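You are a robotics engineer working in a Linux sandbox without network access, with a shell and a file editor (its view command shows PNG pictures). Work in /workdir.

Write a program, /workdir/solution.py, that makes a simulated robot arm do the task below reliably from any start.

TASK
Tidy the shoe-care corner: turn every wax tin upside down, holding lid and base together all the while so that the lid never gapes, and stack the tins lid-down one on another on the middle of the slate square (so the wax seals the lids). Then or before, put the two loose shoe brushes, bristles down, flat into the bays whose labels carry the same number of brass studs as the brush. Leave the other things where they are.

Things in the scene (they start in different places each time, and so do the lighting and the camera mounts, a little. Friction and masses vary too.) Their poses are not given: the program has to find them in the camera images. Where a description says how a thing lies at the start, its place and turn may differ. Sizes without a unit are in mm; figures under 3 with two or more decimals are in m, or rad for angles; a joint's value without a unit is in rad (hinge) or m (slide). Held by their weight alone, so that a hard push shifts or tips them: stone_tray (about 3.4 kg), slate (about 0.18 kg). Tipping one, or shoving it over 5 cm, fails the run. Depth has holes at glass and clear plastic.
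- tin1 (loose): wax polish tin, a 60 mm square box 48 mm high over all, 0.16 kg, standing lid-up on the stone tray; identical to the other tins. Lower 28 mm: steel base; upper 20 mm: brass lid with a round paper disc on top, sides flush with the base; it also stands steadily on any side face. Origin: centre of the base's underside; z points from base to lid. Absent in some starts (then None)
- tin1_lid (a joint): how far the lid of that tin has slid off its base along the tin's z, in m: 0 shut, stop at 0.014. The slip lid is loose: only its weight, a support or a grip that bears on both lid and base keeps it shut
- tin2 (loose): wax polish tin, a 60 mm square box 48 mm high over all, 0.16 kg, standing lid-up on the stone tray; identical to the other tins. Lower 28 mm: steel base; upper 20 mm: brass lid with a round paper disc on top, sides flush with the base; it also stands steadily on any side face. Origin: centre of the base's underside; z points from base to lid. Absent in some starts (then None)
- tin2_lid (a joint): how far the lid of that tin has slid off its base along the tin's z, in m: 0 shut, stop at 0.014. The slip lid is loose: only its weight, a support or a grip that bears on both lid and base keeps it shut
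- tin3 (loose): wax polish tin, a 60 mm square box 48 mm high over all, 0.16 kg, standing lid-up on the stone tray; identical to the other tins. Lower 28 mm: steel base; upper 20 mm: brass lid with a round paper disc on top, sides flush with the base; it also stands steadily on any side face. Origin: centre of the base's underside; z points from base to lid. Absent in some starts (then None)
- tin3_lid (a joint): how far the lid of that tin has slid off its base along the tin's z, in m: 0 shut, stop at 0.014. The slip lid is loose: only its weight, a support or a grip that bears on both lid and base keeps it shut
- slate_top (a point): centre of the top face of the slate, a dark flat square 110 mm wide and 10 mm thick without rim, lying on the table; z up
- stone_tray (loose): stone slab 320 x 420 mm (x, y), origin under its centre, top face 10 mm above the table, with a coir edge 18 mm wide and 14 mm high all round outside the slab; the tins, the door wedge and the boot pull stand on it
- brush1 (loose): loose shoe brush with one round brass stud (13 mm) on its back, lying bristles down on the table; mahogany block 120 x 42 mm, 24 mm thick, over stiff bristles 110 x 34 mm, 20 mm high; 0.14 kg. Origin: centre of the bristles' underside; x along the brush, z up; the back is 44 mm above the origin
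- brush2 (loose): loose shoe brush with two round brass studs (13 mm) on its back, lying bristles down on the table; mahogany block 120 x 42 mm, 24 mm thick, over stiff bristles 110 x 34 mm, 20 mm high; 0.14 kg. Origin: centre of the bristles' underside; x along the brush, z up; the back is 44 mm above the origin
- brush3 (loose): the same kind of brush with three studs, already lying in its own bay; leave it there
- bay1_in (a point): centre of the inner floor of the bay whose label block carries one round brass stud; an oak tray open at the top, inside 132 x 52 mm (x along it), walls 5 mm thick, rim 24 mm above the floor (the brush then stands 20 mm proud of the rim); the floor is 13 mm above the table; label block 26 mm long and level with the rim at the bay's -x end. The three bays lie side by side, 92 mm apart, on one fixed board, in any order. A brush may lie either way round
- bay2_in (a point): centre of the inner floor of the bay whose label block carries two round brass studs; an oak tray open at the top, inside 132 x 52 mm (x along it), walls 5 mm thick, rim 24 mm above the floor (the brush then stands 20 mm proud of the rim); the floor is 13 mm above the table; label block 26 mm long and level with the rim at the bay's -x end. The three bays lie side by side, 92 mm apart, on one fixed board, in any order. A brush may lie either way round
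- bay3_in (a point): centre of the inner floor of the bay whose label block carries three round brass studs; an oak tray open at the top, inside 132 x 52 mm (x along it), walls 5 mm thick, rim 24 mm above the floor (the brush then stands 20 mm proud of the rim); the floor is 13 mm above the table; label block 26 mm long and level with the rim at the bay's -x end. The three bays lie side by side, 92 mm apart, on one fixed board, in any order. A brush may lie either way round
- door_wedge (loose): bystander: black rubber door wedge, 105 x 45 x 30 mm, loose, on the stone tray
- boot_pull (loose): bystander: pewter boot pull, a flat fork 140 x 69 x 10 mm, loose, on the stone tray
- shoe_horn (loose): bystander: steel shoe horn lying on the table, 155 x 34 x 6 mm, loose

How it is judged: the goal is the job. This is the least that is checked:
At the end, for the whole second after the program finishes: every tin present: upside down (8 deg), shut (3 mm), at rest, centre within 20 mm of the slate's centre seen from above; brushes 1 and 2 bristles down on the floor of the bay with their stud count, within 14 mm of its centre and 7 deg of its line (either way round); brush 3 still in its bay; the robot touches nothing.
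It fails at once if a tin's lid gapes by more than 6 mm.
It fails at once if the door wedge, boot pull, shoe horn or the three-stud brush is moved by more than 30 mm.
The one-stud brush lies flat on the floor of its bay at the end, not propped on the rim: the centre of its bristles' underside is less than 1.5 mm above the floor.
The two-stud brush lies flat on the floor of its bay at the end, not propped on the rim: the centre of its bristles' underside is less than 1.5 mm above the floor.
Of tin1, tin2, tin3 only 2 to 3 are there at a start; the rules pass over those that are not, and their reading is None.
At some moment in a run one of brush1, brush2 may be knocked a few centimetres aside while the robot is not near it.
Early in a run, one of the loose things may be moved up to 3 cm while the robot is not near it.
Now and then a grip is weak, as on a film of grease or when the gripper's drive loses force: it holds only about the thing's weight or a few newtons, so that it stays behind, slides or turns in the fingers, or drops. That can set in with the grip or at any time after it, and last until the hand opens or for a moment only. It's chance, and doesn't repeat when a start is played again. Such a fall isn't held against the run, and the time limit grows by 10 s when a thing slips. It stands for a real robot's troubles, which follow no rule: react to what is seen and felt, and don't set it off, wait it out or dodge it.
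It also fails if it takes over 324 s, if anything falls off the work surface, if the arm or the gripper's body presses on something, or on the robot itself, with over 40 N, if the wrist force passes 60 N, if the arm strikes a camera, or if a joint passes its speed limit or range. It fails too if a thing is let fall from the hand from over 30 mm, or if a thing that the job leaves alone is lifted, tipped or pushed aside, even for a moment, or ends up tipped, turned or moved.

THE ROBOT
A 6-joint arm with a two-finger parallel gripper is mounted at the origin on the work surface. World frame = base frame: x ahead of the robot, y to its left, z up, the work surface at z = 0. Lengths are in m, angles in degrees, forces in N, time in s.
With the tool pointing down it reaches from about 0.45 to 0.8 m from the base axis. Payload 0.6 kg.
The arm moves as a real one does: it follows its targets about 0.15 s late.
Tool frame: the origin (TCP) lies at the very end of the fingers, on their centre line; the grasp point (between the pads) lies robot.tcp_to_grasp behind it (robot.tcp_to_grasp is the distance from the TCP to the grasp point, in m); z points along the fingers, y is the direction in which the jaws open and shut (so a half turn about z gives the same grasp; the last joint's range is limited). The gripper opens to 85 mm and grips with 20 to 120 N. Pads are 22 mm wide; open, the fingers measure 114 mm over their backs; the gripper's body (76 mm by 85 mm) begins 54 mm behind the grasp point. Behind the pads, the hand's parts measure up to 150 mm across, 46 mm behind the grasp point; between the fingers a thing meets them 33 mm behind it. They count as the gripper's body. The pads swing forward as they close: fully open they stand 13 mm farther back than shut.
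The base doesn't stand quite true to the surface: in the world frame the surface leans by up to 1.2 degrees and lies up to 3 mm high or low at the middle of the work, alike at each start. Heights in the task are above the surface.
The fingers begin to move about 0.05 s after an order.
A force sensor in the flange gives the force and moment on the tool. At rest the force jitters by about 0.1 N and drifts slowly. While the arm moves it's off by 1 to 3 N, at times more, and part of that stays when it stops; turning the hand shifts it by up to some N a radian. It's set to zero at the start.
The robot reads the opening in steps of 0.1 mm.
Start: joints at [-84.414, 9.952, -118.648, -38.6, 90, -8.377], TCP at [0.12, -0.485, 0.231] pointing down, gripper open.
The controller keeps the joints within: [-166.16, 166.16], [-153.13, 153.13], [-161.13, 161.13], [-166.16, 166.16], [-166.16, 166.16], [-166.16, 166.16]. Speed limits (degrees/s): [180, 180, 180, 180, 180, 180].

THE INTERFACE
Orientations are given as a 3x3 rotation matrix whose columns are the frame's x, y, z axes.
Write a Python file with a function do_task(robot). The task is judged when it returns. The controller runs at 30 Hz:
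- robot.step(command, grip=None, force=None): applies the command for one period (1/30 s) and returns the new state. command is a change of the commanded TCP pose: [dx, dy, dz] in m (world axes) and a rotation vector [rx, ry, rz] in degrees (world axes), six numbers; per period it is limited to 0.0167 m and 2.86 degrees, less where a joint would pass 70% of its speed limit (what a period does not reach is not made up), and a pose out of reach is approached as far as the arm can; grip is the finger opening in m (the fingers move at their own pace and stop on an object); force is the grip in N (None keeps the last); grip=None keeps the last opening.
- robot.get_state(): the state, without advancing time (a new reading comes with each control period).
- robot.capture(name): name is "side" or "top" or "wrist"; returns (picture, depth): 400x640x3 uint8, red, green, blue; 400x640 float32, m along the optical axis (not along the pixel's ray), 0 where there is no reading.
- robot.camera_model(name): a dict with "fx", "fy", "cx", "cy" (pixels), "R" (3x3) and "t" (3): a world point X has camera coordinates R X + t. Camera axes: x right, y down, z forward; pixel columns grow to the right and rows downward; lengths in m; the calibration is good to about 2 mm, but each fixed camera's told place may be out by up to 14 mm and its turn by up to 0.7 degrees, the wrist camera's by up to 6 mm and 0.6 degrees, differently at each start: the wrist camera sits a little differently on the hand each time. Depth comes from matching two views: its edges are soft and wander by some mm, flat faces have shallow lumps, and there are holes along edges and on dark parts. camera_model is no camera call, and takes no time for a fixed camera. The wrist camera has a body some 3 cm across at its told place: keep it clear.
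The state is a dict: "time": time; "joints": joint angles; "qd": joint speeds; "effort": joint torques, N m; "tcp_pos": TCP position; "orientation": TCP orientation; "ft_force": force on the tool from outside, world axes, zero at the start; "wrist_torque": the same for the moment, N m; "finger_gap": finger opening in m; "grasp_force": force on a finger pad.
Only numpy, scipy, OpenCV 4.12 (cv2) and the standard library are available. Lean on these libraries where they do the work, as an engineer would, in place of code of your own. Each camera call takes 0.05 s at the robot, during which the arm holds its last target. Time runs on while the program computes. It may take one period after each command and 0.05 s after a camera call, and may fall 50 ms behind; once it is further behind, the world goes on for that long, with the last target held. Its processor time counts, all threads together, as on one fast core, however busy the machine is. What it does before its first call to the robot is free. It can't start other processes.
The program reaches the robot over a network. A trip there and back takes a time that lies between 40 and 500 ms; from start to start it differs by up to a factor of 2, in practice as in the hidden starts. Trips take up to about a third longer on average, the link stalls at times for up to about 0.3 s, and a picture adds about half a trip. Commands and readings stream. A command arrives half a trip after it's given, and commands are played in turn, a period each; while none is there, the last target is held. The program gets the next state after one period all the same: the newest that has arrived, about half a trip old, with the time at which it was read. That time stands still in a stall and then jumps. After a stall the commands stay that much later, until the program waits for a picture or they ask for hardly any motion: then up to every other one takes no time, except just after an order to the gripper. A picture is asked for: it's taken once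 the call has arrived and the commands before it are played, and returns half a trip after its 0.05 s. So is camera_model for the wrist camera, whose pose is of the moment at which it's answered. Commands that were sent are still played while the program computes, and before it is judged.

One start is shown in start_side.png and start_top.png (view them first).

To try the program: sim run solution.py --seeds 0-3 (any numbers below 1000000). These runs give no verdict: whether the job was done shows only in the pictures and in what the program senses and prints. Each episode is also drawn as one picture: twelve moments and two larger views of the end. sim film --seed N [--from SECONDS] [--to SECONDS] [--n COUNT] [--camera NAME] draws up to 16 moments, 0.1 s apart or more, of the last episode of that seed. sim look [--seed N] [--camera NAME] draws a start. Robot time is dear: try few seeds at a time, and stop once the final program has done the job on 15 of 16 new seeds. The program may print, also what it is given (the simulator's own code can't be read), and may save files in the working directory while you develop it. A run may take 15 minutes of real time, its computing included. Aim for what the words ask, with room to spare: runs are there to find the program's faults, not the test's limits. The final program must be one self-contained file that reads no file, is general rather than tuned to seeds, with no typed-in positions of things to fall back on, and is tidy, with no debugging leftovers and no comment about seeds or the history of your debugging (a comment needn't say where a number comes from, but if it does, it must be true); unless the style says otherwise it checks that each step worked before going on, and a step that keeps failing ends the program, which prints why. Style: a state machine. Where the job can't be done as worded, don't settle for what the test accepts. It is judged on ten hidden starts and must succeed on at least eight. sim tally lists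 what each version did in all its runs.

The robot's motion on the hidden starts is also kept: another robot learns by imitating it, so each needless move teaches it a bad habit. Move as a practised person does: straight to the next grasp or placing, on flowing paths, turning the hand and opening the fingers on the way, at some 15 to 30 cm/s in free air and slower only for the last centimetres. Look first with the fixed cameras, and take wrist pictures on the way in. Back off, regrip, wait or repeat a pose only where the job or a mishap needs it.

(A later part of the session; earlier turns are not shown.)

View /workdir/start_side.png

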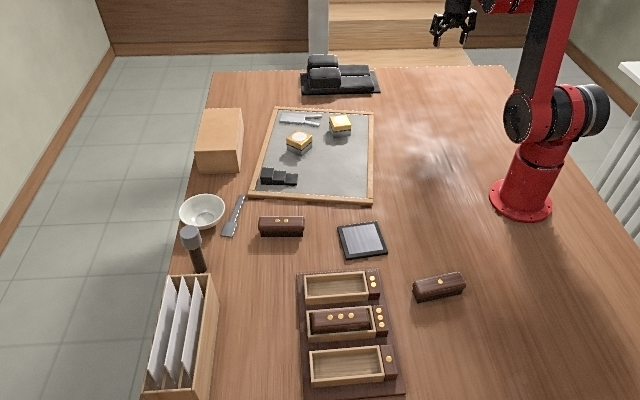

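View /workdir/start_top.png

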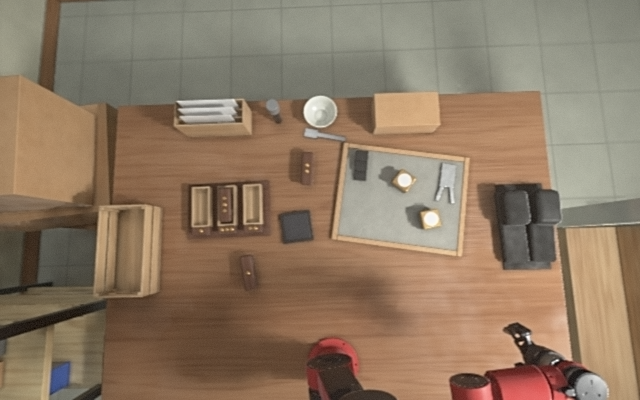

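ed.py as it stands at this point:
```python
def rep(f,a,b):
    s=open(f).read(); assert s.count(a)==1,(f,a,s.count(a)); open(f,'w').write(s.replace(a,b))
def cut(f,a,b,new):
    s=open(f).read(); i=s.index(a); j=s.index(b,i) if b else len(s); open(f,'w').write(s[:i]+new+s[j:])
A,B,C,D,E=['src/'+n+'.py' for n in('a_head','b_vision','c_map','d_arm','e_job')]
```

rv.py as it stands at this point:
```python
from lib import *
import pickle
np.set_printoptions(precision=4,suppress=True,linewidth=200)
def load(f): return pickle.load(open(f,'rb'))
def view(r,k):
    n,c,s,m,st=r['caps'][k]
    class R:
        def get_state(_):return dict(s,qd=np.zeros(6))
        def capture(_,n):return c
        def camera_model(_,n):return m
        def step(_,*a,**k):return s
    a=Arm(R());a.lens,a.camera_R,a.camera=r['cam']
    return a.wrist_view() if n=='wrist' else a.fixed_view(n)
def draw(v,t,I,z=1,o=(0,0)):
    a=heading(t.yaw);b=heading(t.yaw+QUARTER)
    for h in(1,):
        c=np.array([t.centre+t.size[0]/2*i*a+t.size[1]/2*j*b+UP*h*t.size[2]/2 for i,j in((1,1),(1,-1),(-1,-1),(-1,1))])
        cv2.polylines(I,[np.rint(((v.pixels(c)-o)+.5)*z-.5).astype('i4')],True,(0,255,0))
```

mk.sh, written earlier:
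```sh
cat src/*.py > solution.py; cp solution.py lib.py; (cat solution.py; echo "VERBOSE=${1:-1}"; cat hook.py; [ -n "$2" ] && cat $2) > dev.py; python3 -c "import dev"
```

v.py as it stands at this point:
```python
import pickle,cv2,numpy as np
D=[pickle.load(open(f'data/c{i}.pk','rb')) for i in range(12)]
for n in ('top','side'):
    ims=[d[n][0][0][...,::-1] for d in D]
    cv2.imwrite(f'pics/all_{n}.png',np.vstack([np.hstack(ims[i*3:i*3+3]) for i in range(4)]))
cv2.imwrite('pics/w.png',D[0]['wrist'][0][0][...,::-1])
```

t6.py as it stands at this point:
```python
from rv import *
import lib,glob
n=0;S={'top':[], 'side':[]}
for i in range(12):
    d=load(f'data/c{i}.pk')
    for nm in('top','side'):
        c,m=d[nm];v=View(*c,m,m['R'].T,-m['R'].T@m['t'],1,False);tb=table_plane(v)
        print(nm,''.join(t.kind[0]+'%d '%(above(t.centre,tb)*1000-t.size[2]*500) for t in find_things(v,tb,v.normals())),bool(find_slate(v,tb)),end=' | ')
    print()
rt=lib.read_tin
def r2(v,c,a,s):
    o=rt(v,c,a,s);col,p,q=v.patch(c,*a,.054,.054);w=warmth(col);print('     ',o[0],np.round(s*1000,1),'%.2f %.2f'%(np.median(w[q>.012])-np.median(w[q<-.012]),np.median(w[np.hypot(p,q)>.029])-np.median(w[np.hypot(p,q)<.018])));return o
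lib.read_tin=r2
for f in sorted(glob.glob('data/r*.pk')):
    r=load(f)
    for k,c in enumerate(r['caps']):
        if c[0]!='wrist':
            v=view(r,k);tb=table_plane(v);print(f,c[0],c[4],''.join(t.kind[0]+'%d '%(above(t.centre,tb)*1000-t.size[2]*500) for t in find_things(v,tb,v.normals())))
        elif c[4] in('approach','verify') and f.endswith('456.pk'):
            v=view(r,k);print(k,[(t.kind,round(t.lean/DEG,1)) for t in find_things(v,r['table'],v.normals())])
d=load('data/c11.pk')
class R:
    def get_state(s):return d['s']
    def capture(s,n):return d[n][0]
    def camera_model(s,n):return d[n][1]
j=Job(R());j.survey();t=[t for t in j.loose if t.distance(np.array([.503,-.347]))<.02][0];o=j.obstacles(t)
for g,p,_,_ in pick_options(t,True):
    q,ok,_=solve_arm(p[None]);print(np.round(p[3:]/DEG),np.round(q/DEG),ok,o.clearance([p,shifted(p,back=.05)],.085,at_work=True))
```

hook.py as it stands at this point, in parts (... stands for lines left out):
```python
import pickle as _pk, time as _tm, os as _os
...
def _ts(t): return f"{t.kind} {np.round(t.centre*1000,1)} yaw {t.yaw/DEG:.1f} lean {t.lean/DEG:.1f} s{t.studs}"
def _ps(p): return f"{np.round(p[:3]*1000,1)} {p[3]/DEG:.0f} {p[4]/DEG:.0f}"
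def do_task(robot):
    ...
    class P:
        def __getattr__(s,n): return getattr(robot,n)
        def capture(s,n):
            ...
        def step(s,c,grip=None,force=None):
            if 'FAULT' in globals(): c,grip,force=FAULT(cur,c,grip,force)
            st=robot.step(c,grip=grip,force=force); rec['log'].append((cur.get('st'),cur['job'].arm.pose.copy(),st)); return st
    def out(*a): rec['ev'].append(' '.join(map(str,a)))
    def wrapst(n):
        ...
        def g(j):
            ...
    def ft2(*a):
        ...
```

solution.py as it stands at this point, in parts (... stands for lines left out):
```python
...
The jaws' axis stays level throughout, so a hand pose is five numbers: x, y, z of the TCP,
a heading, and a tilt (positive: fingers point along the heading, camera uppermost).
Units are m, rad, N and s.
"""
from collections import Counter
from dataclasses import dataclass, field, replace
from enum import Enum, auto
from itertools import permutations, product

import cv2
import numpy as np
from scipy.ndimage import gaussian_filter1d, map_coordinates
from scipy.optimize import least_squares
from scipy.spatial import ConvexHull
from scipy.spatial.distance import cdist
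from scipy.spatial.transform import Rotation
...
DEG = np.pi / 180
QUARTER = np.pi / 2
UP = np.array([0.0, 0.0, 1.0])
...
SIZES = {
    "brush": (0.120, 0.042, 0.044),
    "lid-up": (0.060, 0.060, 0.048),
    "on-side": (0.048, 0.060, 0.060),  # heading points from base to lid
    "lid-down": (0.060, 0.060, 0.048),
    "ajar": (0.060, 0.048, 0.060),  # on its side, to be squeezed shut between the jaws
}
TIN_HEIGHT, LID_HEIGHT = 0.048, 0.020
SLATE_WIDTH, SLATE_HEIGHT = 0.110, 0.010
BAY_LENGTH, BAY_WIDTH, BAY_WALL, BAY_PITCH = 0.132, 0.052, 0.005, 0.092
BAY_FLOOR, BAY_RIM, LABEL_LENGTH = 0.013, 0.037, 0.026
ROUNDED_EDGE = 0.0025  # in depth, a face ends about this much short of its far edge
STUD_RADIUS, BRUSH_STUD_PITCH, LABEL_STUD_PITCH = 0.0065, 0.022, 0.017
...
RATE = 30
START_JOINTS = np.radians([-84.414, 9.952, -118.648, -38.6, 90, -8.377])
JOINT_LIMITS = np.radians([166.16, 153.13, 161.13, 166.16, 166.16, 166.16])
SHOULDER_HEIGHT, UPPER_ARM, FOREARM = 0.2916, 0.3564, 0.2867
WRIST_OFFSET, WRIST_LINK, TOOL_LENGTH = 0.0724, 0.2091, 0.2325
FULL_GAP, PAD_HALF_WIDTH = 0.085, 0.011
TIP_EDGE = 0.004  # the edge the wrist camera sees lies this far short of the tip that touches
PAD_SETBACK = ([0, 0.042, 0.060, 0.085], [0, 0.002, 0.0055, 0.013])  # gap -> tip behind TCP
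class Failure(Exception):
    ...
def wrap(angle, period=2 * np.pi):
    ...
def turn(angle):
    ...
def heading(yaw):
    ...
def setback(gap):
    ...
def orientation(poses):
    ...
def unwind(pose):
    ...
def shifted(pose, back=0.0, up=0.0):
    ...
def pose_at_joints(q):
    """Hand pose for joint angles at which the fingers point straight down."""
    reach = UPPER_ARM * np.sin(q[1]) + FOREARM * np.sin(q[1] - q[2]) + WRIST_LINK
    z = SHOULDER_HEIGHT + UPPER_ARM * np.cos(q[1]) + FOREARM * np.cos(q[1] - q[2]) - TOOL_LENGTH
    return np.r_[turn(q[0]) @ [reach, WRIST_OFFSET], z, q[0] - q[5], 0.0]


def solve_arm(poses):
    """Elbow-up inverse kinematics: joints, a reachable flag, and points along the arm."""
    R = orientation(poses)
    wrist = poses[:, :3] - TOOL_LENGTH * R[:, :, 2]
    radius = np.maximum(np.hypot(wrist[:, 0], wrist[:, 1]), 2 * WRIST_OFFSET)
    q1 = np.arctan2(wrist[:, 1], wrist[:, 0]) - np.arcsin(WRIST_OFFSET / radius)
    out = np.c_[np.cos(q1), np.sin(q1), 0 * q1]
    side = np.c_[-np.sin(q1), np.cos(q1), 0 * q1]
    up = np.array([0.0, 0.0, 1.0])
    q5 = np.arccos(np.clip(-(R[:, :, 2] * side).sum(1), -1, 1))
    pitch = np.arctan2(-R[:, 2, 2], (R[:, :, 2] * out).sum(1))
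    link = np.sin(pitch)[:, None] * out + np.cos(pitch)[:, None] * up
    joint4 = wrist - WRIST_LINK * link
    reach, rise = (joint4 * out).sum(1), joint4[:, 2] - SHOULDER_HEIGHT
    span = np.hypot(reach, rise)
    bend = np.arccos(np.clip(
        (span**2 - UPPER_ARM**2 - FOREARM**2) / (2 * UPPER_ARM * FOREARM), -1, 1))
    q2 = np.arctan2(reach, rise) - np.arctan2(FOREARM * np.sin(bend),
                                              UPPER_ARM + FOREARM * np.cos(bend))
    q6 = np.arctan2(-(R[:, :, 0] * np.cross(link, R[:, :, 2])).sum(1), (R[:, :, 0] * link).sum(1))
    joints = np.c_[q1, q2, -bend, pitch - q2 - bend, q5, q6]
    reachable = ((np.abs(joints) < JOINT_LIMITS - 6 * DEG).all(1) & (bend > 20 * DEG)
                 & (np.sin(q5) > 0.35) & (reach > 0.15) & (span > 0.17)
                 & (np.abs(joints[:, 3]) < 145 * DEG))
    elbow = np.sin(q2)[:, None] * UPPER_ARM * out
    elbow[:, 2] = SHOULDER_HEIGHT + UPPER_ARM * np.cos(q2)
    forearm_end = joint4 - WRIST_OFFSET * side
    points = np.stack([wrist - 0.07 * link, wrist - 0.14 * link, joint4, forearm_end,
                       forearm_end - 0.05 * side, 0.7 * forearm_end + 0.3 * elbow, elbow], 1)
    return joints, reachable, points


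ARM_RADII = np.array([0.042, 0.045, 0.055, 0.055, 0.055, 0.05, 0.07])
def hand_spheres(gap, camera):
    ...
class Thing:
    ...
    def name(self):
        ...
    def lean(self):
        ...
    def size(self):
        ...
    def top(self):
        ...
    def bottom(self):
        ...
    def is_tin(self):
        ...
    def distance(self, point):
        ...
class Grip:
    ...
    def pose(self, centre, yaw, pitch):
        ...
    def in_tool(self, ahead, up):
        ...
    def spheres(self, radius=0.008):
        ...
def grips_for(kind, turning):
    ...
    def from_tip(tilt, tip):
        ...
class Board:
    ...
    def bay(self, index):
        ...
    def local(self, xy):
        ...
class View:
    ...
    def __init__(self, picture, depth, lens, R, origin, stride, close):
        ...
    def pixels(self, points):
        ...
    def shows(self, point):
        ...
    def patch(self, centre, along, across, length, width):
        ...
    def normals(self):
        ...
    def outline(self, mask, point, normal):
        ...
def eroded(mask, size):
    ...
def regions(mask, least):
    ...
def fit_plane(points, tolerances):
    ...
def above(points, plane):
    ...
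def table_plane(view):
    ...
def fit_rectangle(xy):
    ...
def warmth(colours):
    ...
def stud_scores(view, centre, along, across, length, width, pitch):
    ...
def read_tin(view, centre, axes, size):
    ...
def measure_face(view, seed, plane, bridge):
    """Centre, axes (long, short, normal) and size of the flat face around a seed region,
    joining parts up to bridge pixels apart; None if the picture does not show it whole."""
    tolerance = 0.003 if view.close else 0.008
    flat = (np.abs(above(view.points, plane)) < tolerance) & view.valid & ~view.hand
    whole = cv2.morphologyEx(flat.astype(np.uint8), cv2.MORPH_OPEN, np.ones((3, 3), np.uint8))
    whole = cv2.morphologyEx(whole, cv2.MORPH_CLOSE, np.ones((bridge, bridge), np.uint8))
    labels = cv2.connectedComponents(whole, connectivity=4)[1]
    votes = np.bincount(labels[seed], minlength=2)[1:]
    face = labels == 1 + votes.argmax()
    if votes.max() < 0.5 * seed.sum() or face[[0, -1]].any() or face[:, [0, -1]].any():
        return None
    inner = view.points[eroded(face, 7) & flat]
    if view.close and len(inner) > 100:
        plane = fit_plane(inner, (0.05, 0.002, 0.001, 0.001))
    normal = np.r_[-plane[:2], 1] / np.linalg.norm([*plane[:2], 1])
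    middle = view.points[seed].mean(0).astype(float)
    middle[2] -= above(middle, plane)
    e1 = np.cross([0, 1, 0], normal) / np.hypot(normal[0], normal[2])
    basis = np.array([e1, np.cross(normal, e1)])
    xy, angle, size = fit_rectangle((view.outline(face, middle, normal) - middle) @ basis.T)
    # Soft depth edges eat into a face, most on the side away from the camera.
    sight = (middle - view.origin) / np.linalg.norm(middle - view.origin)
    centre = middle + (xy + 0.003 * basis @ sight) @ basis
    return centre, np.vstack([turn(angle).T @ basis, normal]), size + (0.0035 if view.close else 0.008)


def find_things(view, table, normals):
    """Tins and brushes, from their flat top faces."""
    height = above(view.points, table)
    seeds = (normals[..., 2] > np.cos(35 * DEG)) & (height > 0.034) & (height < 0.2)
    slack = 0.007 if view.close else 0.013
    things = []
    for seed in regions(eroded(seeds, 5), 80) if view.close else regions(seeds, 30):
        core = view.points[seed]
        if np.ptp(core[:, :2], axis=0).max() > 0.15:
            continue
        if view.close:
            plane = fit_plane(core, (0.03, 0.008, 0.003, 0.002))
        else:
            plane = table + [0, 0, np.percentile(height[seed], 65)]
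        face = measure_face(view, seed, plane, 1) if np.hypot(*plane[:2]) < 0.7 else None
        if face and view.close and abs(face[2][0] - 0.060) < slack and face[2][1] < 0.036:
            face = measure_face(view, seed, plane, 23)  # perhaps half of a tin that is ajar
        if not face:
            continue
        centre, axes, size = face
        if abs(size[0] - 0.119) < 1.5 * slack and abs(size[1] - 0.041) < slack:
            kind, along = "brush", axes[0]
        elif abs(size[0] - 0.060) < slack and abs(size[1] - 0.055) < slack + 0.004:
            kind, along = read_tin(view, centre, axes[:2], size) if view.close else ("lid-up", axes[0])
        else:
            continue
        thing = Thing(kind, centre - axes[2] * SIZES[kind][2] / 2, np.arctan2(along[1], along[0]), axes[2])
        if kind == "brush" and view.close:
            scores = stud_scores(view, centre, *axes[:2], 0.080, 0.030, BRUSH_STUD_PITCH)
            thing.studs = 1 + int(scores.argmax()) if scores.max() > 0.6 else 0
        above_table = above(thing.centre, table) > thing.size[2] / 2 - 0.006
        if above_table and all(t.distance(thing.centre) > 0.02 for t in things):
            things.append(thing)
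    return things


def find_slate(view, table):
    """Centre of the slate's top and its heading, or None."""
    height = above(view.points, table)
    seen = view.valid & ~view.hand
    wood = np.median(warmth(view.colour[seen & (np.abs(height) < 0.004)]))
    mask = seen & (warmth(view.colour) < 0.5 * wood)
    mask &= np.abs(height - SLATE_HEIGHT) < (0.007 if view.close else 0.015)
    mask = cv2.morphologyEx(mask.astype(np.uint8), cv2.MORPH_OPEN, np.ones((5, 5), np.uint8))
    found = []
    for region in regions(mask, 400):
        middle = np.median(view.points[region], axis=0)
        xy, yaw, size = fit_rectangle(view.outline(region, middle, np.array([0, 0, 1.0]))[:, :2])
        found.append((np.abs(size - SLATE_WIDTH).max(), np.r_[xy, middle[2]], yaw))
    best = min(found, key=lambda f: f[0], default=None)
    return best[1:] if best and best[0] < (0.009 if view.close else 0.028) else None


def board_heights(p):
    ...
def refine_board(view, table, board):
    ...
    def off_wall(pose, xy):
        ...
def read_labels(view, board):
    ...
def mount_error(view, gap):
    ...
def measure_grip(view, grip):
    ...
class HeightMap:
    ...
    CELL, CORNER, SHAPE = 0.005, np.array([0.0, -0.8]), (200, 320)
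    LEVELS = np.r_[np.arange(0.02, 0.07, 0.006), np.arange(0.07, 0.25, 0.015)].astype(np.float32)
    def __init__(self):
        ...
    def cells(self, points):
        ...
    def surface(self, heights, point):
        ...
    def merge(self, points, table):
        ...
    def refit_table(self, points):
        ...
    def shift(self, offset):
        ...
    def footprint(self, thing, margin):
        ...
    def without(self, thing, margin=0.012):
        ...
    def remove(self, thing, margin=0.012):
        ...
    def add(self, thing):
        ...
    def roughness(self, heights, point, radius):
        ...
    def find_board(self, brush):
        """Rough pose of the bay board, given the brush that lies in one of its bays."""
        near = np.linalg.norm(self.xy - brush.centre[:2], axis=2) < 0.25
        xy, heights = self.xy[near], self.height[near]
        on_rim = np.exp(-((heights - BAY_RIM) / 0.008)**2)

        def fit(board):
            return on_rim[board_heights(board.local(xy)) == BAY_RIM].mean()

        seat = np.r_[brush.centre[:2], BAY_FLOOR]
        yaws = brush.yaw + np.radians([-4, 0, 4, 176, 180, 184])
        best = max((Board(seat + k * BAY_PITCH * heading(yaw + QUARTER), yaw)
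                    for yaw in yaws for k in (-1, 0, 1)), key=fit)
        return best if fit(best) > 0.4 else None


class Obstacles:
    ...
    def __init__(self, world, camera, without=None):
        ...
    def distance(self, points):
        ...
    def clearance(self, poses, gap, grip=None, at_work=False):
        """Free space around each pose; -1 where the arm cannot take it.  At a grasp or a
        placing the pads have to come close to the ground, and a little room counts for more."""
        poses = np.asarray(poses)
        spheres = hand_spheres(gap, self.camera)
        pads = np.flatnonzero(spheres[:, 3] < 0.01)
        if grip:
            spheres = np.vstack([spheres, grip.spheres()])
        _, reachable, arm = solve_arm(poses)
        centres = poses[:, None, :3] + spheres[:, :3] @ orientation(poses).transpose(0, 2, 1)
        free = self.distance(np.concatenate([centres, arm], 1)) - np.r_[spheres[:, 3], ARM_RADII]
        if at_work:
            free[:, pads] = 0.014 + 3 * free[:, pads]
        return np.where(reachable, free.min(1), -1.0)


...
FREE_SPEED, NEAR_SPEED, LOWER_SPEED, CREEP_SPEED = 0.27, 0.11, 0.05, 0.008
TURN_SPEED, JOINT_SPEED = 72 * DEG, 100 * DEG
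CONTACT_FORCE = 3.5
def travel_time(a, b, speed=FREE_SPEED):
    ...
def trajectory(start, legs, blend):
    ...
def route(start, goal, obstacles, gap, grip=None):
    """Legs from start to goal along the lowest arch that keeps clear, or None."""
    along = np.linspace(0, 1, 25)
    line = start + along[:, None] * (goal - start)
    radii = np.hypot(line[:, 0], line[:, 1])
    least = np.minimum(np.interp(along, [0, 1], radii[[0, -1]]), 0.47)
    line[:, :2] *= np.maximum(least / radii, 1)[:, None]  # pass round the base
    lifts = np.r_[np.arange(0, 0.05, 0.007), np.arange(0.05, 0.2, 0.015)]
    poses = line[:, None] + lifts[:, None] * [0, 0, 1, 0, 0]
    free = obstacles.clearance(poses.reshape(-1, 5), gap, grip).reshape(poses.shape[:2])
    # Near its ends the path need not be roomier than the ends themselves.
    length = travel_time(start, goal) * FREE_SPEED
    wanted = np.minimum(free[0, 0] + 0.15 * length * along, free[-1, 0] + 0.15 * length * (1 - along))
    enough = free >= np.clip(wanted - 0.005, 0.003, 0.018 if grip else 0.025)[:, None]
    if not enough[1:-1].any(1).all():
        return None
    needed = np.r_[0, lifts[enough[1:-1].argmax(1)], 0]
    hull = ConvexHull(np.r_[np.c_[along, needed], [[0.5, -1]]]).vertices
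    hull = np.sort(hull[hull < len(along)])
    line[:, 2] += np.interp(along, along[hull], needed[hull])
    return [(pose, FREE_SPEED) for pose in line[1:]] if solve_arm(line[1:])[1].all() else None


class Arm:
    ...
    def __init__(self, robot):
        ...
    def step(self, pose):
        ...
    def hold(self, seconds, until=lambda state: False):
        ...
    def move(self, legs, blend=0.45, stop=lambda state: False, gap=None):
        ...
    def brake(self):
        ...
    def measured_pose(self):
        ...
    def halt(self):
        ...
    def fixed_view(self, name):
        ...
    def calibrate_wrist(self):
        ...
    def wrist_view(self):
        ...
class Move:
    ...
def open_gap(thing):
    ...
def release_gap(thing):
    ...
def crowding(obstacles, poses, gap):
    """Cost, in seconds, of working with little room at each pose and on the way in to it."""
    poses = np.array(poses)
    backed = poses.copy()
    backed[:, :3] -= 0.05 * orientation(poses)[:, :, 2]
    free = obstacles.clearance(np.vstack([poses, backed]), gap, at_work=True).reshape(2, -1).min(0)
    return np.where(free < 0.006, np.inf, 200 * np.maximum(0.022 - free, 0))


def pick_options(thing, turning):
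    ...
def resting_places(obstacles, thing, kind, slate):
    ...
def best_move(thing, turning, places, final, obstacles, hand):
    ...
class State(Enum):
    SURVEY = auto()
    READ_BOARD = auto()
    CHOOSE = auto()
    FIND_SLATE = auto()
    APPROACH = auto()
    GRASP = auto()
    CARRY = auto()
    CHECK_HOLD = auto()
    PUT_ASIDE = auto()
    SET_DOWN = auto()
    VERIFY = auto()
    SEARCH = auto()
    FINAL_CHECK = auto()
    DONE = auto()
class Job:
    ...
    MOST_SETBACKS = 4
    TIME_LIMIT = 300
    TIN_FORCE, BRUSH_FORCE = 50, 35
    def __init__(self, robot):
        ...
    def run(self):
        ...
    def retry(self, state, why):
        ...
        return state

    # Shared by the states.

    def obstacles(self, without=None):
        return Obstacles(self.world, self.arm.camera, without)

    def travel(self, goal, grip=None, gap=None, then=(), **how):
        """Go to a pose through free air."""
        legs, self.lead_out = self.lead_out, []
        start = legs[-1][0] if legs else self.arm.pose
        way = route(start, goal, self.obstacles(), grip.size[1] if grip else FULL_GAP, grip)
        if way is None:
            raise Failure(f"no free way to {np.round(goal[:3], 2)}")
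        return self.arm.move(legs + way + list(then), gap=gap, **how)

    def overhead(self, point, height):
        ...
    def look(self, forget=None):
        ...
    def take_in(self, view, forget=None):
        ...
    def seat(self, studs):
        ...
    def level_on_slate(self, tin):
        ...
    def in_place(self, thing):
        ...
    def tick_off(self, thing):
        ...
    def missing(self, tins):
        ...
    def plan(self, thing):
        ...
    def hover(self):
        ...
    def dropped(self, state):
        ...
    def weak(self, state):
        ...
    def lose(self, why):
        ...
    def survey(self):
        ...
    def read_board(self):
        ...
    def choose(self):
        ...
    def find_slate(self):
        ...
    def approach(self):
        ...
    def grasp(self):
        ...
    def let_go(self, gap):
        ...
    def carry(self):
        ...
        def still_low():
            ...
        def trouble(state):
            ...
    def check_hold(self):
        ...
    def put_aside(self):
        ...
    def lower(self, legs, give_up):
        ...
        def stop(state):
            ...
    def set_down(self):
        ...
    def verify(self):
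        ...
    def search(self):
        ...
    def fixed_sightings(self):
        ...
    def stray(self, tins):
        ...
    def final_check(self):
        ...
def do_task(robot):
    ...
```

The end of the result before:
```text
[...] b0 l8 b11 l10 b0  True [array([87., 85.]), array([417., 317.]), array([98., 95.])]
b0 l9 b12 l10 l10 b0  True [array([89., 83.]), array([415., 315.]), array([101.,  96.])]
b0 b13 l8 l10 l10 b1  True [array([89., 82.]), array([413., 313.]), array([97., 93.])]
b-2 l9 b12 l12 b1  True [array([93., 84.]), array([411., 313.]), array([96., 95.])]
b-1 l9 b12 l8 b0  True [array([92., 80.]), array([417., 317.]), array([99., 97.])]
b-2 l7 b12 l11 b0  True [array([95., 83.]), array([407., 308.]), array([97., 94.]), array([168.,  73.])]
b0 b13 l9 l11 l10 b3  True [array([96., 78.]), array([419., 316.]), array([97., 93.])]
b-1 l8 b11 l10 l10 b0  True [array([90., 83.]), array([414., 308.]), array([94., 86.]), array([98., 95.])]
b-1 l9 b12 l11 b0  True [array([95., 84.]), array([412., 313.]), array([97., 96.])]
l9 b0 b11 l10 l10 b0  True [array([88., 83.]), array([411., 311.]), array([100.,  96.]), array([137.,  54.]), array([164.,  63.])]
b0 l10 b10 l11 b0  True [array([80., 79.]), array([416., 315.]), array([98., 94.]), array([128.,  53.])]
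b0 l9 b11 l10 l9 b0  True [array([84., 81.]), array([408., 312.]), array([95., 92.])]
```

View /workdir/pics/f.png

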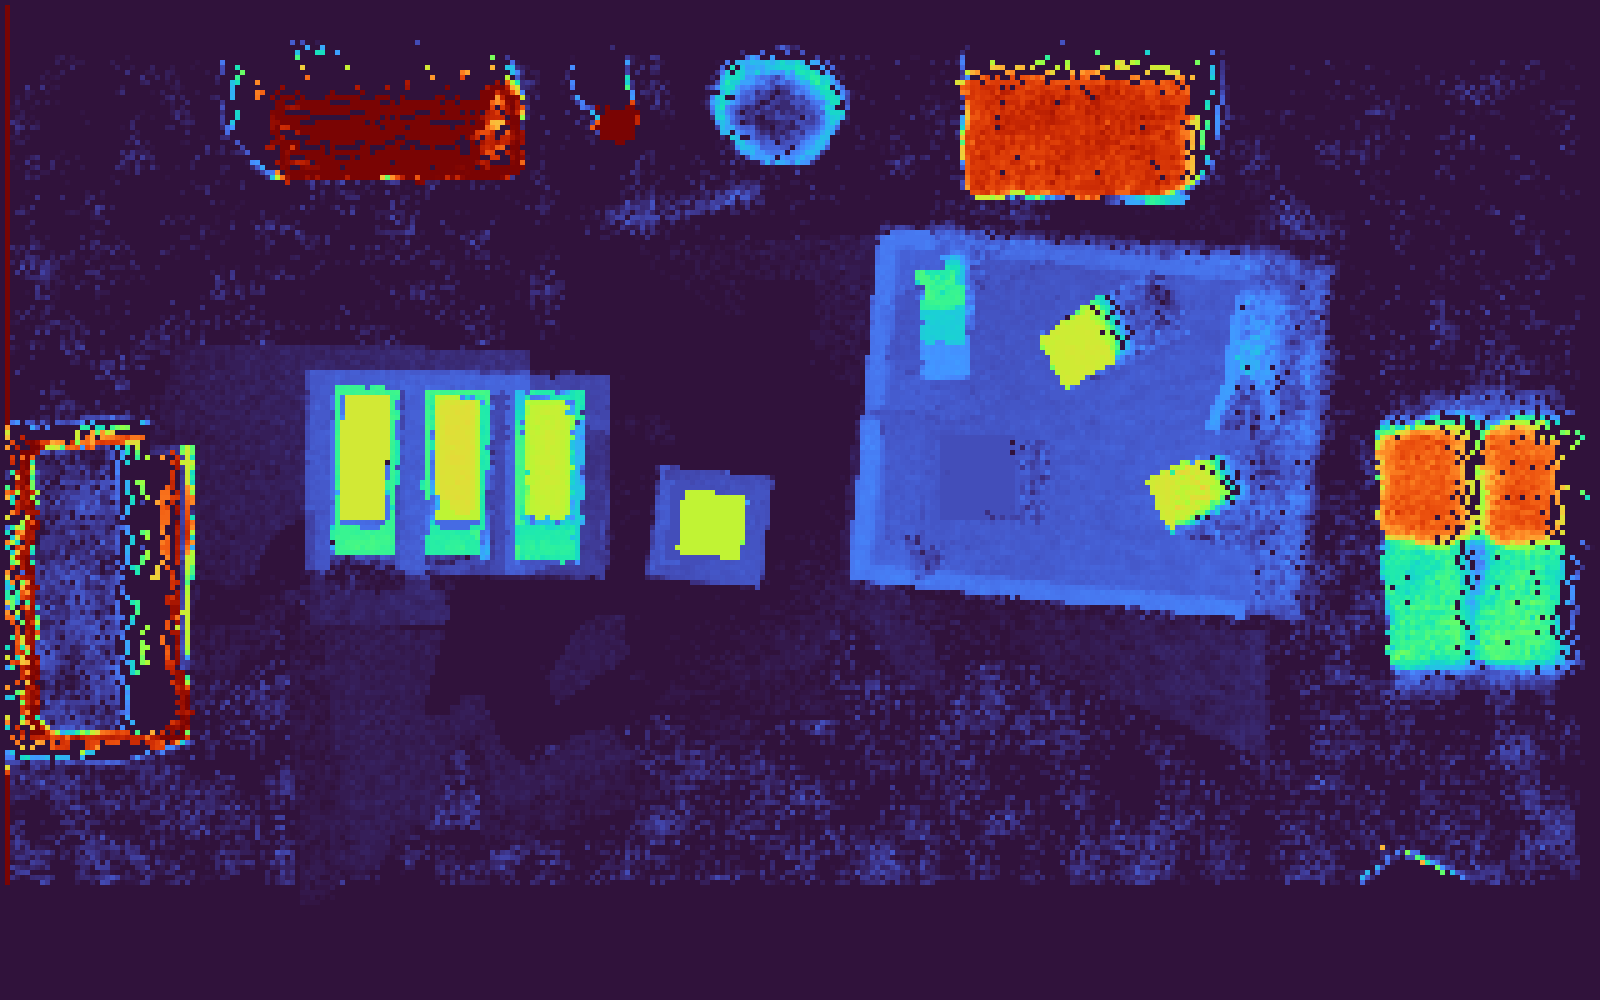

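```bash
cd /workdir; cat > p6.py <<'E'
from ed import *
rep(A,'''def solve_arm(poses):
    """Elbow-up inverse kinematics: joints, a reachable flag, and points along the arm."""''','''def solve_arm(poses):
    """Elbow-up inverse kinematics: the joints, the angle to spare before a joint limit, a
    singularity or the arm itself is in the way (negative beyond), and points along the arm."""''')
cut(A,'    reachable = ((','    elbow = np','''    spare = np.min([(JOINT_LIMITS - np.abs(joints)).min(1) - 3 * DEG, 150 * DEG - np.abs(joints[:, 3]),
                    bend - 15 * DEG, np.arcsin(np.sin(q5)) - 15 * DEG,
                    (np.minimum(reach + 0.02, span) - 0.15) / FOREARM], axis=0)
''')
rep(A,'return joints, reachable, points','return joints, spare, points')
rep(C,'_, reachable, arm = solve_arm','_, spare, arm = solve_arm')
rep(C,'np.where(reachable, free','np.where(spare > (5 * DEG if at_work else 0), free')
rep(C,'''placing the pads have to come close to the ground, and a little room counts for more."""''','''placing (at_work) the joints must have some travel to spare, and the pads, which
        have to come close to the ground, need less room than the rest."""''')
rep(D,'if solve_arm(line[1:])[1].all() else','if solve_arm(line[1:])[1].min() > 0 else')
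cut(E,'    backed = poses.copy()','    return np.where(free < 0.006','''    way_in = np.array([poses] * 3)
    way_in[..., :3] -= np.array([0, 0.05, 0.11])[:, None, None] * orientation(poses)[:, :, 2]
    free = obstacles.clearance(way_in.reshape(-1, 5), gap, at_work=True).reshape(3, -1).min(0)
''')
cut(E,'        way = route(start','        return self.arm.move(legs','''        obstacles, width = self.obstacles(), grip.size[1] if grip else FULL_GAP
        way = route(start, goal, obstacles, width, grip)
        if way is None:  # go by way of an upright pose
            via = self.overhead((start + goal) / 2, max(start[2], goal[2], 0.16))
            via[3] = (start[3] + goal[3]) / 2
            halves = [route(a, b, obstacles, width, grip) for a, b in ((start, via), (via, goal))]
            if None in halves:
                raise Failure(f"no free way to {np.round(goal[:3], 2)}")
            way = halves[0] + halves[1]
''')
rep(E,'gap=None, then=(), **how','**how');rep(E,'legs + way + list(then), gap=gap, **how','legs + way, **how')
rep(B,'''    for seed in regions(eroded(seeds, 5), 80) if view.close else regions(seeds, 30):
''','''    for seed in (regions(eroded(seeds, 5), 80) if view.close else
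                 chain(regions(seeds, 30), regions(seeds & (height > BAY_RIM + 0.012), 30))):
''')
rep(A,'import permutations','import chain, permutations')
rep(B,'''    for region in regions(mask, 400):
''','''    for region in regions(mask, 400):
        if not view.close and np.median(view.colour[region]) > wood_colours.mean():
            continue  # grey, but not dark
''')
rep(B,'''    wood = np.median(warmth(view.colour[seen & (np.abs(height) < 0.004)]))
    mask = seen & (warmth(view.colour) < 0.5 * wood)
''','''    wood_colours = view.colour[seen & (np.abs(height) < 0.004)]
    if not len(wood_colours):
        return None
    mask = seen & (warmth(view.colour) < 0.5 * np.median(warmth(wood_colours)))
''')
E
python3 p6.py; sh mk.sh 0; cat > t8.py <<'E'
from rv import *
import lib,glob
V=[]
for i in range(12):
    c,m=load(f'data/c{i}.pk')['top'];V.append((c,m))
for f in sorted(glob.glob('data/r*.pk')):
    V+=[(c[1],c[3]) for c in load(f)['caps'] if c[0]=='top' and c[4]=='survey']
d=load('data/c0.pk');bad=0
for c,m in V:
    class R:
        def get_state(s):return d['s']
        def capture(s,n):return c if n=='top' else d[n][0]
        def camera_model(s,n):return m if n=='top' else d[n][1]
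    j=Job(R());r=j.survey()
    v=j.arm.fixed_view('top');tb=table_plane(v);T=find_things(v,tb,v.normals())
    if r!=State.READ_BOARD or len(T)!=3+j.tin_count: print(r,[(t.kind,t.centre) for t in T],j.board,find_slate(v,tb));continue
    b=j.board;near=np.linalg.norm(j.world.xy-b.centre[:2],axis=2)<.25;h=j.world.height[near]
    j.board.labels=(1,2,3);j.slate[2]=.01
    print(round(np.exp(-((h-BAY_RIM)/.008)**2)[board_heights(b.local(j.world.xy[near]))==BAY_RIM].mean(),2),round(wrap(b.yaw)/DEG),[m and round(float(m.cost),1) for m in map(j.plan,j.loose)],end=' | ')
E
python3 t8.py
```

```text
0.48 -2 [4.2, 4.1, 4.5, 3.4] | 0.0 s: the top camera does not show all of the things
State.SURVEY [('brush', array([0.6767, 0.0748, 0.0275])), ('lid-up', array([ 0.6143, -0.2509,  0.0416])), ('brush', array([0.5163, 0.2884, 0.0375])), ('lid-up', array([ 0.4966, -0.1489,  0.0406])), ('lid-up', array([ 0.4677, -0.3511,  0.0415])), ('brush', array([0.3472, 0.3167, 0.0225]))] None (array([0.5354, 0.1423, 0.0124]), np.float64(1.392144759731068))
0.48 1 [3.9, 4.1, 3.4, 3.8, 2.5] | 0.51 -4 [4.3, 4.0, 3.2, 3.7] | 0.47 1 [3.9, 3.9, 3.6, 3.4] | 0.46 -2 [3.8, 3.8, 4.2, 3.4] | 0.46 -3 [4.1, 4.0, 3.2, 4.3, 3.0] | 0.5 -3 [3.4, 4.6, 3.4, 3.2, 3.8] | 0.48 -1 [3.8, 3.8, 4.6, 3.3] | 0.5 -2 [4.0, 3.7, 5.7, 3.6, 3.1] | 0.47 -4 [3.5, 4.0, 4.4, 3.1] | 0.47 -4 [4.1, 3.9, 4.5, 4.9, 3.3] | 0.45 -3 [4.4, 4.0, 3.1, 3.7] | 0.51 -4 [3.8, 3.8, 3.5, 3.4] | 0.52 5 [3.9, 3.9, 3.6, 3.3] | 0.48 -3 [3.9, 4.0, 3.4, 3.3, 3.5] | 0.0 s: the top camera does not show all of the things
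State.SURVEY [('brush', array([0.6743, 0.0738, 0.0279])), ('lid-up', array([ 0.614 , -0.2521,  0.0428])), ('brush', array([0.515 , 0.2904, 0.0374])), ('lid-up', array([ 0.4975, -0.1491,  0.0411])), ('lid-up', array([ 0.4688, -0.3509,  0.0416])), ('brush', array([0.3436, 0.3171, 0.0215]))] None (array([0.5355, 0.1424, 0.0124]), np.float64(1.387882999305016))
0.51 -1 [3.9, 4.1, 3.6, 3.1, 2.5] | 0.41 -1 [3.8, 3.8, 4.6, 3.3] | 0.46 -1 [3.7, 4.0, 4.8, 2.8, 3.1] | 0.49 -2 [3.5, 4.6, 3.4, 3.2, 3.8] | 0.5 -4 [4.1, 4.0, 3.2, 4.9, 3.0] | 0.43 -2 [3.8, 4.0, 7.3, 3.3, 3.6] | 0.0 s: the top camera does not show all of the things
State.SURVEY [('brush', array([0.616 , 0.0852, 0.0234])), ('lid-up', array([ 0.6097, -0.3074,  0.0359])), ('lid-up', array([ 0.4855, -0.1874,  0.0352])), ('brush', array([0.2959, 0.3005, 0.0232]))] None (array([0.4627, 0.0731, 0.0083]), np.float64(1.3494713974517847))
0.45 0 [3.5, 4.1, 4.4, 3.1] | 0.52 -2 [3.9, 4.1, 5.0, 3.2, 3.3] | 0.55 1 [3.9, 3.8, 3.5, 3.5, 3.4] |
```

```bash
cd /workdir; cat > t9.py <<'E'
from rv import *
import lib
v=view(load('data/r15562184.pk'),0);tb=table_plane(v);n=v.normals();h=above(v.points,tb)
mf=lib.measure_face
def m2(v,s,p,b):
    o=mf(v,s,p,b);print(v.points[s].mean(0),s.sum(),o and o[2]);return o
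lib.measure_face=m2;find_things(v,tb,n)
I=np.hstack([np.clip(h*3000,0,255)[150:280,160:300],((n[...,2]>.82)*255)[150:280,160:300],(v.valid*255)[150:280,160:300]]).astype('u1')
cv2.imwrite('pics/f.png',cv2.resize(I,None,fx=4,fy=4,interpolation=0))
E
python3 t9.py
```

View /workdir/pics/f.png

```text
[0.8678 0.4143 0.1182] 40 [0.0831 0.0169]
[0.8464 0.3973 0.141 ] 54 None
[0.8401 0.3851 0.118 ] 30 None
[0.8184 0.3988 0.1429] 47 [0.0918 0.0188]
[ 0.6827 -0.1694  0.0405] 37 [0.0447 0.0306]
[0.622  0.0861 0.0442] 134 [0.1083 0.0346]
[ 0.6089 -0.3071  0.0587] 133 [0.0586 0.0555]
[0.5359 0.3805 0.0556] 187 [0.0981 0.0393]
[ 0.498  -0.6237  0.0818] 467 [0.1028 0.0713]
[ 0.494  -0.7269  0.0823] 365 [0.1085 0.0633]
[ 0.4872 -0.1874  0.0582] 140 [0.0585 0.0557]
[0.4514 0.3868 0.0386] 51 [0.048  0.0331]
[0.4463 0.2917 0.0372] 32 [0.0587 0.0296]
[ 0.3737 -0.6357  0.0379] 420 [0.1224 0.0805]
[ 0.377  -0.7251  0.0387] 456 [0.1202 0.0752]
[0.2903 0.3027 0.0437] 164 [0.1016 0.037 ]
[0.8678 0.4143 0.1182] 40 [0.0831 0.0169]
[0.8464 0.3973 0.141 ] 54 None
[0.8401 0.3851 0.118 ] 30 None
[0.8184 0.3988 0.1429] 47 [0.0918 0.0188]
[ 0.6089 -0.3071  0.0587] 133 [0.0586 0.0555]
[0.532  0.38   0.0563] 170 [0.0926 0.0397]
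[ 0.498  -0.6237  0.0818] 467 [0.1028 0.0713]
[ 0.494  -0.7269  0.0823] 365 [0.1085 0.0633]
[ 0.4872 -0.1874  0.0582] 140 [0.0585 0.0557]
```

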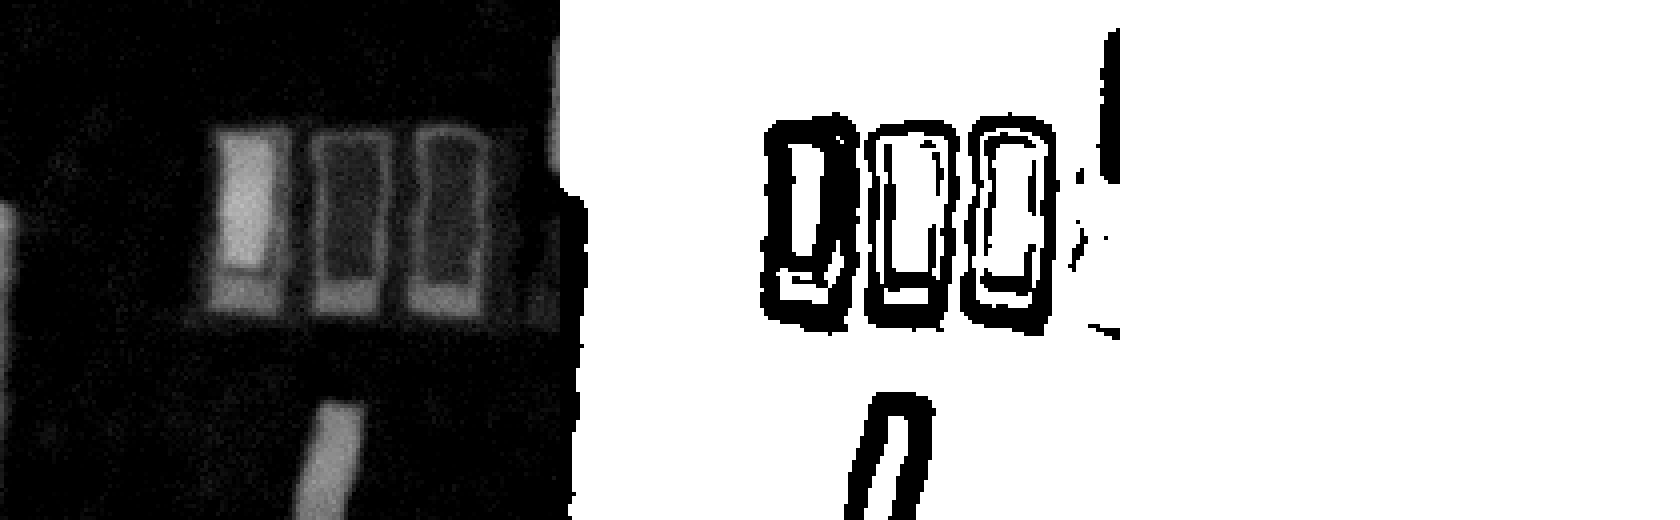

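```bash
cd /workdir; cat > p7.py <<'E'
from ed import *
rep(B,'0.003 if view.close else 0.008\n    flat','0.003 if view.close else 0.009\n    flat')
rep(B,'abs(size[0] - 0.119) < 1.5 * slack','-2.5 * slack < size[0] - 0.120 < slack')
rep(C,'return best if fit(best) > 0.4','return best if fit(best) > 0.3')
E
python3 p7.py
cat > fault.py <<'E'
import json as _js
_F=_js.load(open('fault.json'))
_st={}
def FAULT(cur,c,grip,force):
    # open the fingers for a while at a given step of the n-th carry
    for n,k,d in _F:
        if cur.get('st')=='carry' and cur['n']['carry']==n and len(cur['log'])-cur['i0']==k: _st['left']=d;print('inject',n,k,np.round(cur['job'].arm.pose,3))
    if _st.get('left',0)>0:
        _st['left']-=1; return c,cur['job'].thing.size[1]+0.004,force
    return c,grip,force
E
sh mk.sh 0; python3 t8.py | grep -c "does not"; sim run dev.py --seeds 9,13 | grep -v drawn
rep_hook=1; sed -i "s/^    def out(\*a)/    Job.weak0=Job.weak\n    def out(*a)/" hook.py
echo '[[1,36,6],[5,30,6]]' > fault.json; sh mk.sh 1 fault.py; sim run dev.py --seeds 14,15 | grep -vE "grasp gap|check_hold d \[0. 0"
```

```text
0
seed 9: ran (76.83 s, 0.95 s of it while the program computed)
  peaks (forces smoothed over 0.04 s; joint_speed as a share of its limit): {'wrist_N': 9.47, 'joint_speed': 0.56}
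  printed:
    59.0 s: the tin has to be taken from another side
    Done: the brushes lie in their bays and the tins are stacked lid-down on the slate.
    data/r15715540.pk
    weak []
    sd [['0.1', '3.7'], ['-0.6', '8.9'], ['1.7', '9.5'], ['0.6', '10.9'], ['1.3', '8.3'], ['0.2', '10.9'], ['1.8', '9.5'], ['0.1', '9.5']]
    ch []
    vf [' [-0.5 -1.4 -1.5]', ' [ 0.1 -0.6 -1.8]', ' [ 3.4  0.2 -0.5]', ' [ 3.3  0.3 -0.7]', ' [ 2.4 -0.2 -0.5]']
seed 13: ran (80.56 s, 0.97 s of it while the program computed)
  peaks (forces smoothed over 0.04 s; joint_speed as a share of its limit): {'wrist_N': 10.17, 'joint_speed': 0.56}
  printed:
    28.5 s: the grip on the tin gave way at the lift
    54.9 s: the grip on the tin gave way at the lift
    Done: the brushes lie in their bays and the tins are stacked lid-down on the slate.
    data/r15712424.pk
    weak [(28.3, 'carry', 32, 55), (54.7, 'carry', 47, 55)]
    sd [['-0.4', '8.8'], ['0.8', '7.5'], ['0.1', '10.6'], ['0.1', '10.6'], ['1.5', '9.4'], ['1.9', '9.1'], ['0.6', '7.3'], ['1.', '10.0']]
    ch []
    vf [' [ 0.  -1.2 -1.6]', ' [-0.7 -1.1  0.8]', ' [-0.3 -1.5 -0.8]', ' [ 2.9 -1.1  0.2]', ' [1.3 1.3 0.1]']
2 run
seed 14: ran (37.32 s, 0.34 s of it while the program computed)
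  peaks (forces smoothed over 0.04 s; joint_speed as a share of its limit): {'wrist_N': 7.49, 'joint_speed': 0.52}
  printed:
    inject 1 36 [ 0.403  0.452  0.106 -0.029  0.   ]
    10.1 s: the brush slipped out of the hand
    25.4 s: the brush is not where it was
    28.0 s: the brush is not where it was
    30.6 s: the brush is not where it was
    33.3 s: the brush is not where it was
    35.9 s: the brush is not where it was
    Stopped: the brush is not where it was, again and again.
    data/r15744755.pk
      0.0 survey 
      0.4 read_board Board(centre=array([0.4845, 0.4237, 0.015 ]), yaw=np.float64(0.04279251636771767), slope=array([0.0071, 0.0025]), labels=(1, 3, 2)) table [ 0.0151  0.0041 -0.0057]
      5.3 approach brush [310.6 376.6  20.9] yaw 173.4 lean 0.6 s2 | [310.6 376.6  24.9] -7 0 -> [480.6 515.6  41.2] 2 0 cost 1.3
      8.2 carry gap 0.5..46.0 fmin 0 zmax 0.105
     10.1 search brush [483.2 422.3  35. ] yaw 3.9 lean 0.5 s3 ; brush [321.7 518.8  16.3] yaw 104.0 lean 13.6 s0
     11.6 approach brush [592.4  84.7  23. ] yaw 159.9 lean 0.6 s1 | [592.4  84.7  27. ] -20 0 -> [488.5 331.8  40.8] 2 0 cost 1.5
     15.5 carry gap 41.1..41.2 fmin 38 zmax 0.082
     17.7 set_down dz [0.4 0.1 3.2] F 9.9
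     22.5 verify brush [487.6 331.9  35.1] yaw 2.6 lean 0.3 s1 off [-0.9  0.1 -1.6]
     23.6 approach brush [321.7 518.8  16.3] yaw 104.0 lean 13.6 s0 | [321.7 518.8  20.3] -76 0 -> [480.6 515.6  41.2] 2 0 cost 3.1
     25.4 search brush [324.3 519.1  17.6] yaw 103.3 lean 12.6 s0
     26.7 approach brush [324.3 519.1  17.6] yaw 103.3 lean 12.6 s0 | [324.3 519.1  21.6] -77 0 -> [480.6 515.6  41.2] 2 0 cost 3.0
     28.0 search brush [324.8 520.2  17.9] yaw 103.4 lean 13.9 s0
     29.3 approach brush [324.8 520.2  17.9] yaw 103.4 lean 13.9 s0 | [324.8 520.2  21.9] -77 0 -> [480.6 515.6  41.2] 2 0 cost 2.9
     30.6 search brush [324.6 520.   17.7] yaw 103.4 lean 13.7 s0
     32.0 approach brush [324.6 520.   17.7] yaw 103.4 lean 13.7 s0 | [324.6 520.   21.7] -77 0 -> [480.6 515.6  41.2] 2 0 cost 2.9
     33.3 search brush [324.5 519.9  17.8] yaw 104.3 lean 14.3 s0
seed 15: stopped at 66.61 s: the arm or the gripper's body pressed on something with over 40 N (gripper body on tin1_lid_c0) (66.61 s, 0.56 s of it while the program computed)
  peaks (forces smoothed over 0.04 s; joint_speed as a share of its limit): {'wrist_N': 55.35, 'joint_speed': 0.56}
  printed:
    inject 1 36 [0.437 0.392 0.088 0.066 0.   ]
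    9.8 s: the brush slipped out of the hand
    30.2 s: the tin has to be taken from another side
    inject 5 30 [ 0.465 -0.063  0.076 -2.222  0.467]
    43.1 s: the grip on the tin gave way at the lift
    45.0 s: the tin is not where it was
    52.2 s: the grip on the tin gave way at the lift
    55.0 s: the tin is not where it was
    58.6 s: the hand met something on the way to the tin
    59.8 s: the tin has to be taken from another side
    62.1 s: the tin is not where it was
    data/r15771960.pk
      0.0 survey 
      0.3 read_board Board(centre=array([0.4919, 0.4086, 0.0145]), yaw=np.float64(0.029802118858026423), slope=array([-0.0054, -0.0001]), labels=(3, 2, 1)) table [0.0008 0.0007 0.0015]
      5.0 approach brush [318.  355.1  21.3] yaw 8.3 lean 0.2 s2 | [318.  355.1  25.3] 8 0 -> [491.9 408.6  40.5] 2 0 cost 1.1
      7.8 carry gap 27.7..46.0 fmin 0 zmax 0.090
      9.8 search brush [490.9 312.9  35.4] yaw 1.2 lean 0.3 s3 ; brush [459.4 403.7  49.8] yaw 7.8 lean 16.1 s2
     11.3 approach brush [461.4 405.   50.9] yaw 8.2 lean 16.2 s2 | [462.5 405.2  54.7] 8 -16 -> [491.9 408.6  40.5] 2 0 cost 0.7
     13.7 carry gap 41.1..41.1 fmin 39 zmax 0.091
     15.1 set_down dz [0.9 0.6 0.9] F 8.4
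     16.7 verify brush [491.7 409.   35.4] yaw 1.3 lean 0.5 s2 off [-0.1  0.4 -1.1]
     17.8 approach brush [576.4 161.5  23.5] yaw 5.9 lean 0.5 s1 | [576.4 161.5  27.5] 6 0 -> [489.1 500.6  40.6] 2 0 cost 1.7
     20.9 carry gap 41.1..41.1 fmin 38 zmax 0.115
     23.4 set_down dz [0.4 0.4 0.2] F 6.1
     25.1 verify brush [488.4 500.5  35. ] yaw 1.5 lean 0.3 s1 off [-0.7 -0.1 -1.5]
     26.2 choose 
     26.2 find_slate [0.425  0.1115 0.0097] table [-0.001  -0.0005  0.0015]
     28.3 approach lid-up [ 474.5 -127.4   34.5] yaw 114.2 lean 0.3 s0 | [ 471.6 -128.7   27.4] -156 45 -> [ 480.  -122.9   37.3] -141 -45 cost 3.6
     30.2 approach lid-up [ 478.2 -127.4   35.8] yaw 24.0 lean 1.0 s0 | [ 475.3 -128.8   28.7] -156 45 -> [ 483.7 -123.    38.5] -141 -45 cost 2.6
     33.7 carry gap 59.3..59.3 fmin 57 zmax 0.068
     35.7 check_hold d [-3.8  1.1] turn 0.6
     36.0 set_down dz [ 0.4 -0.1 -2.2] F 5.9
     37.5 approach on-side [ 481.3 -128.1   41.7] yaw -140.8 lean 1.1 s0 | [ 469.5 -137.7   48.3] -141 55 -> [424.2 104.9  18.5] -98 -35 cost 1.8
     41.2 carry gap 20.8..68.3 fmin 0 zmax 0.077
     43.1 approach on-side [ 481.3 -128.1   41.7] yaw -140.8 lean 1.1 s0 | [ 469.5 -137.7   48.3] -141 55 -> [424.2 104.9  18.5] -98 -35 cost 1.8
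     45.0 search on-side [478.7 -10.7  39.2] yaw -101.7 lean 23.8 s0
     46.6 approach on-side [480.9  -9.3  37.9] yaw -99.4 lean 22.7 s0 | [479.1 -20.2  45.5] -99 68 -> [424.7 108.8  20.6] -98 -45 cost 2.9
     49.7 carry gap 59.3..68.7 fmin 0 zmax 0.061
     52.2 approach on-side [480.9  -9.3  37.9] yaw -99.4 lean 22.7 s0 | [479.1 -20.2  45.5] -99 68 -> [424.7 108.8  20.6] -98 -45 cost 2.9
     55.0 search lid-down [414.6 106.9  25.3] yaw 174.4 lean 0.9 s0
     56.7 approach lid-down [414.3 105.   23.6] yaw 82.5 lean 0.9 s0 | [414.3 105.    3.1] -97 0 -> [425.  111.5  13.2] -98 0 cost 0.4
     58.6 approach on-side [390.1 100.8  29.3] yaw -160.6 lean 0.6 s0 | [386.3  99.4  14.8] 19 0 -> [589.3  96.8  18.9] 79 0 cost 14.7
     59.8 approach on-side [390.1 100.8  29.3] yaw -160.6 lean 0.6 s0 | [386.3  99.4  14.8] 19 0 -> [589.3  96.8  18.9] 79 0 cost 14.7
     62.1 search ajar [387.9 101.3  30. ] yaw 110.7 lean 0.3 s0
     63.3 approach ajar [389.9 101.7  29.2] yaw 108.6 lean 0.5 s0 | [389.9 101.7  17.1] -71 0 -> [389.9 101.7  17.1] -71 0 cost 0.3
seed 14 drawn, picture: /workdir/pics/film_31_14.png
seed 15 drawn, picture: /workdir/pics/film_31_15.png
2 run
```

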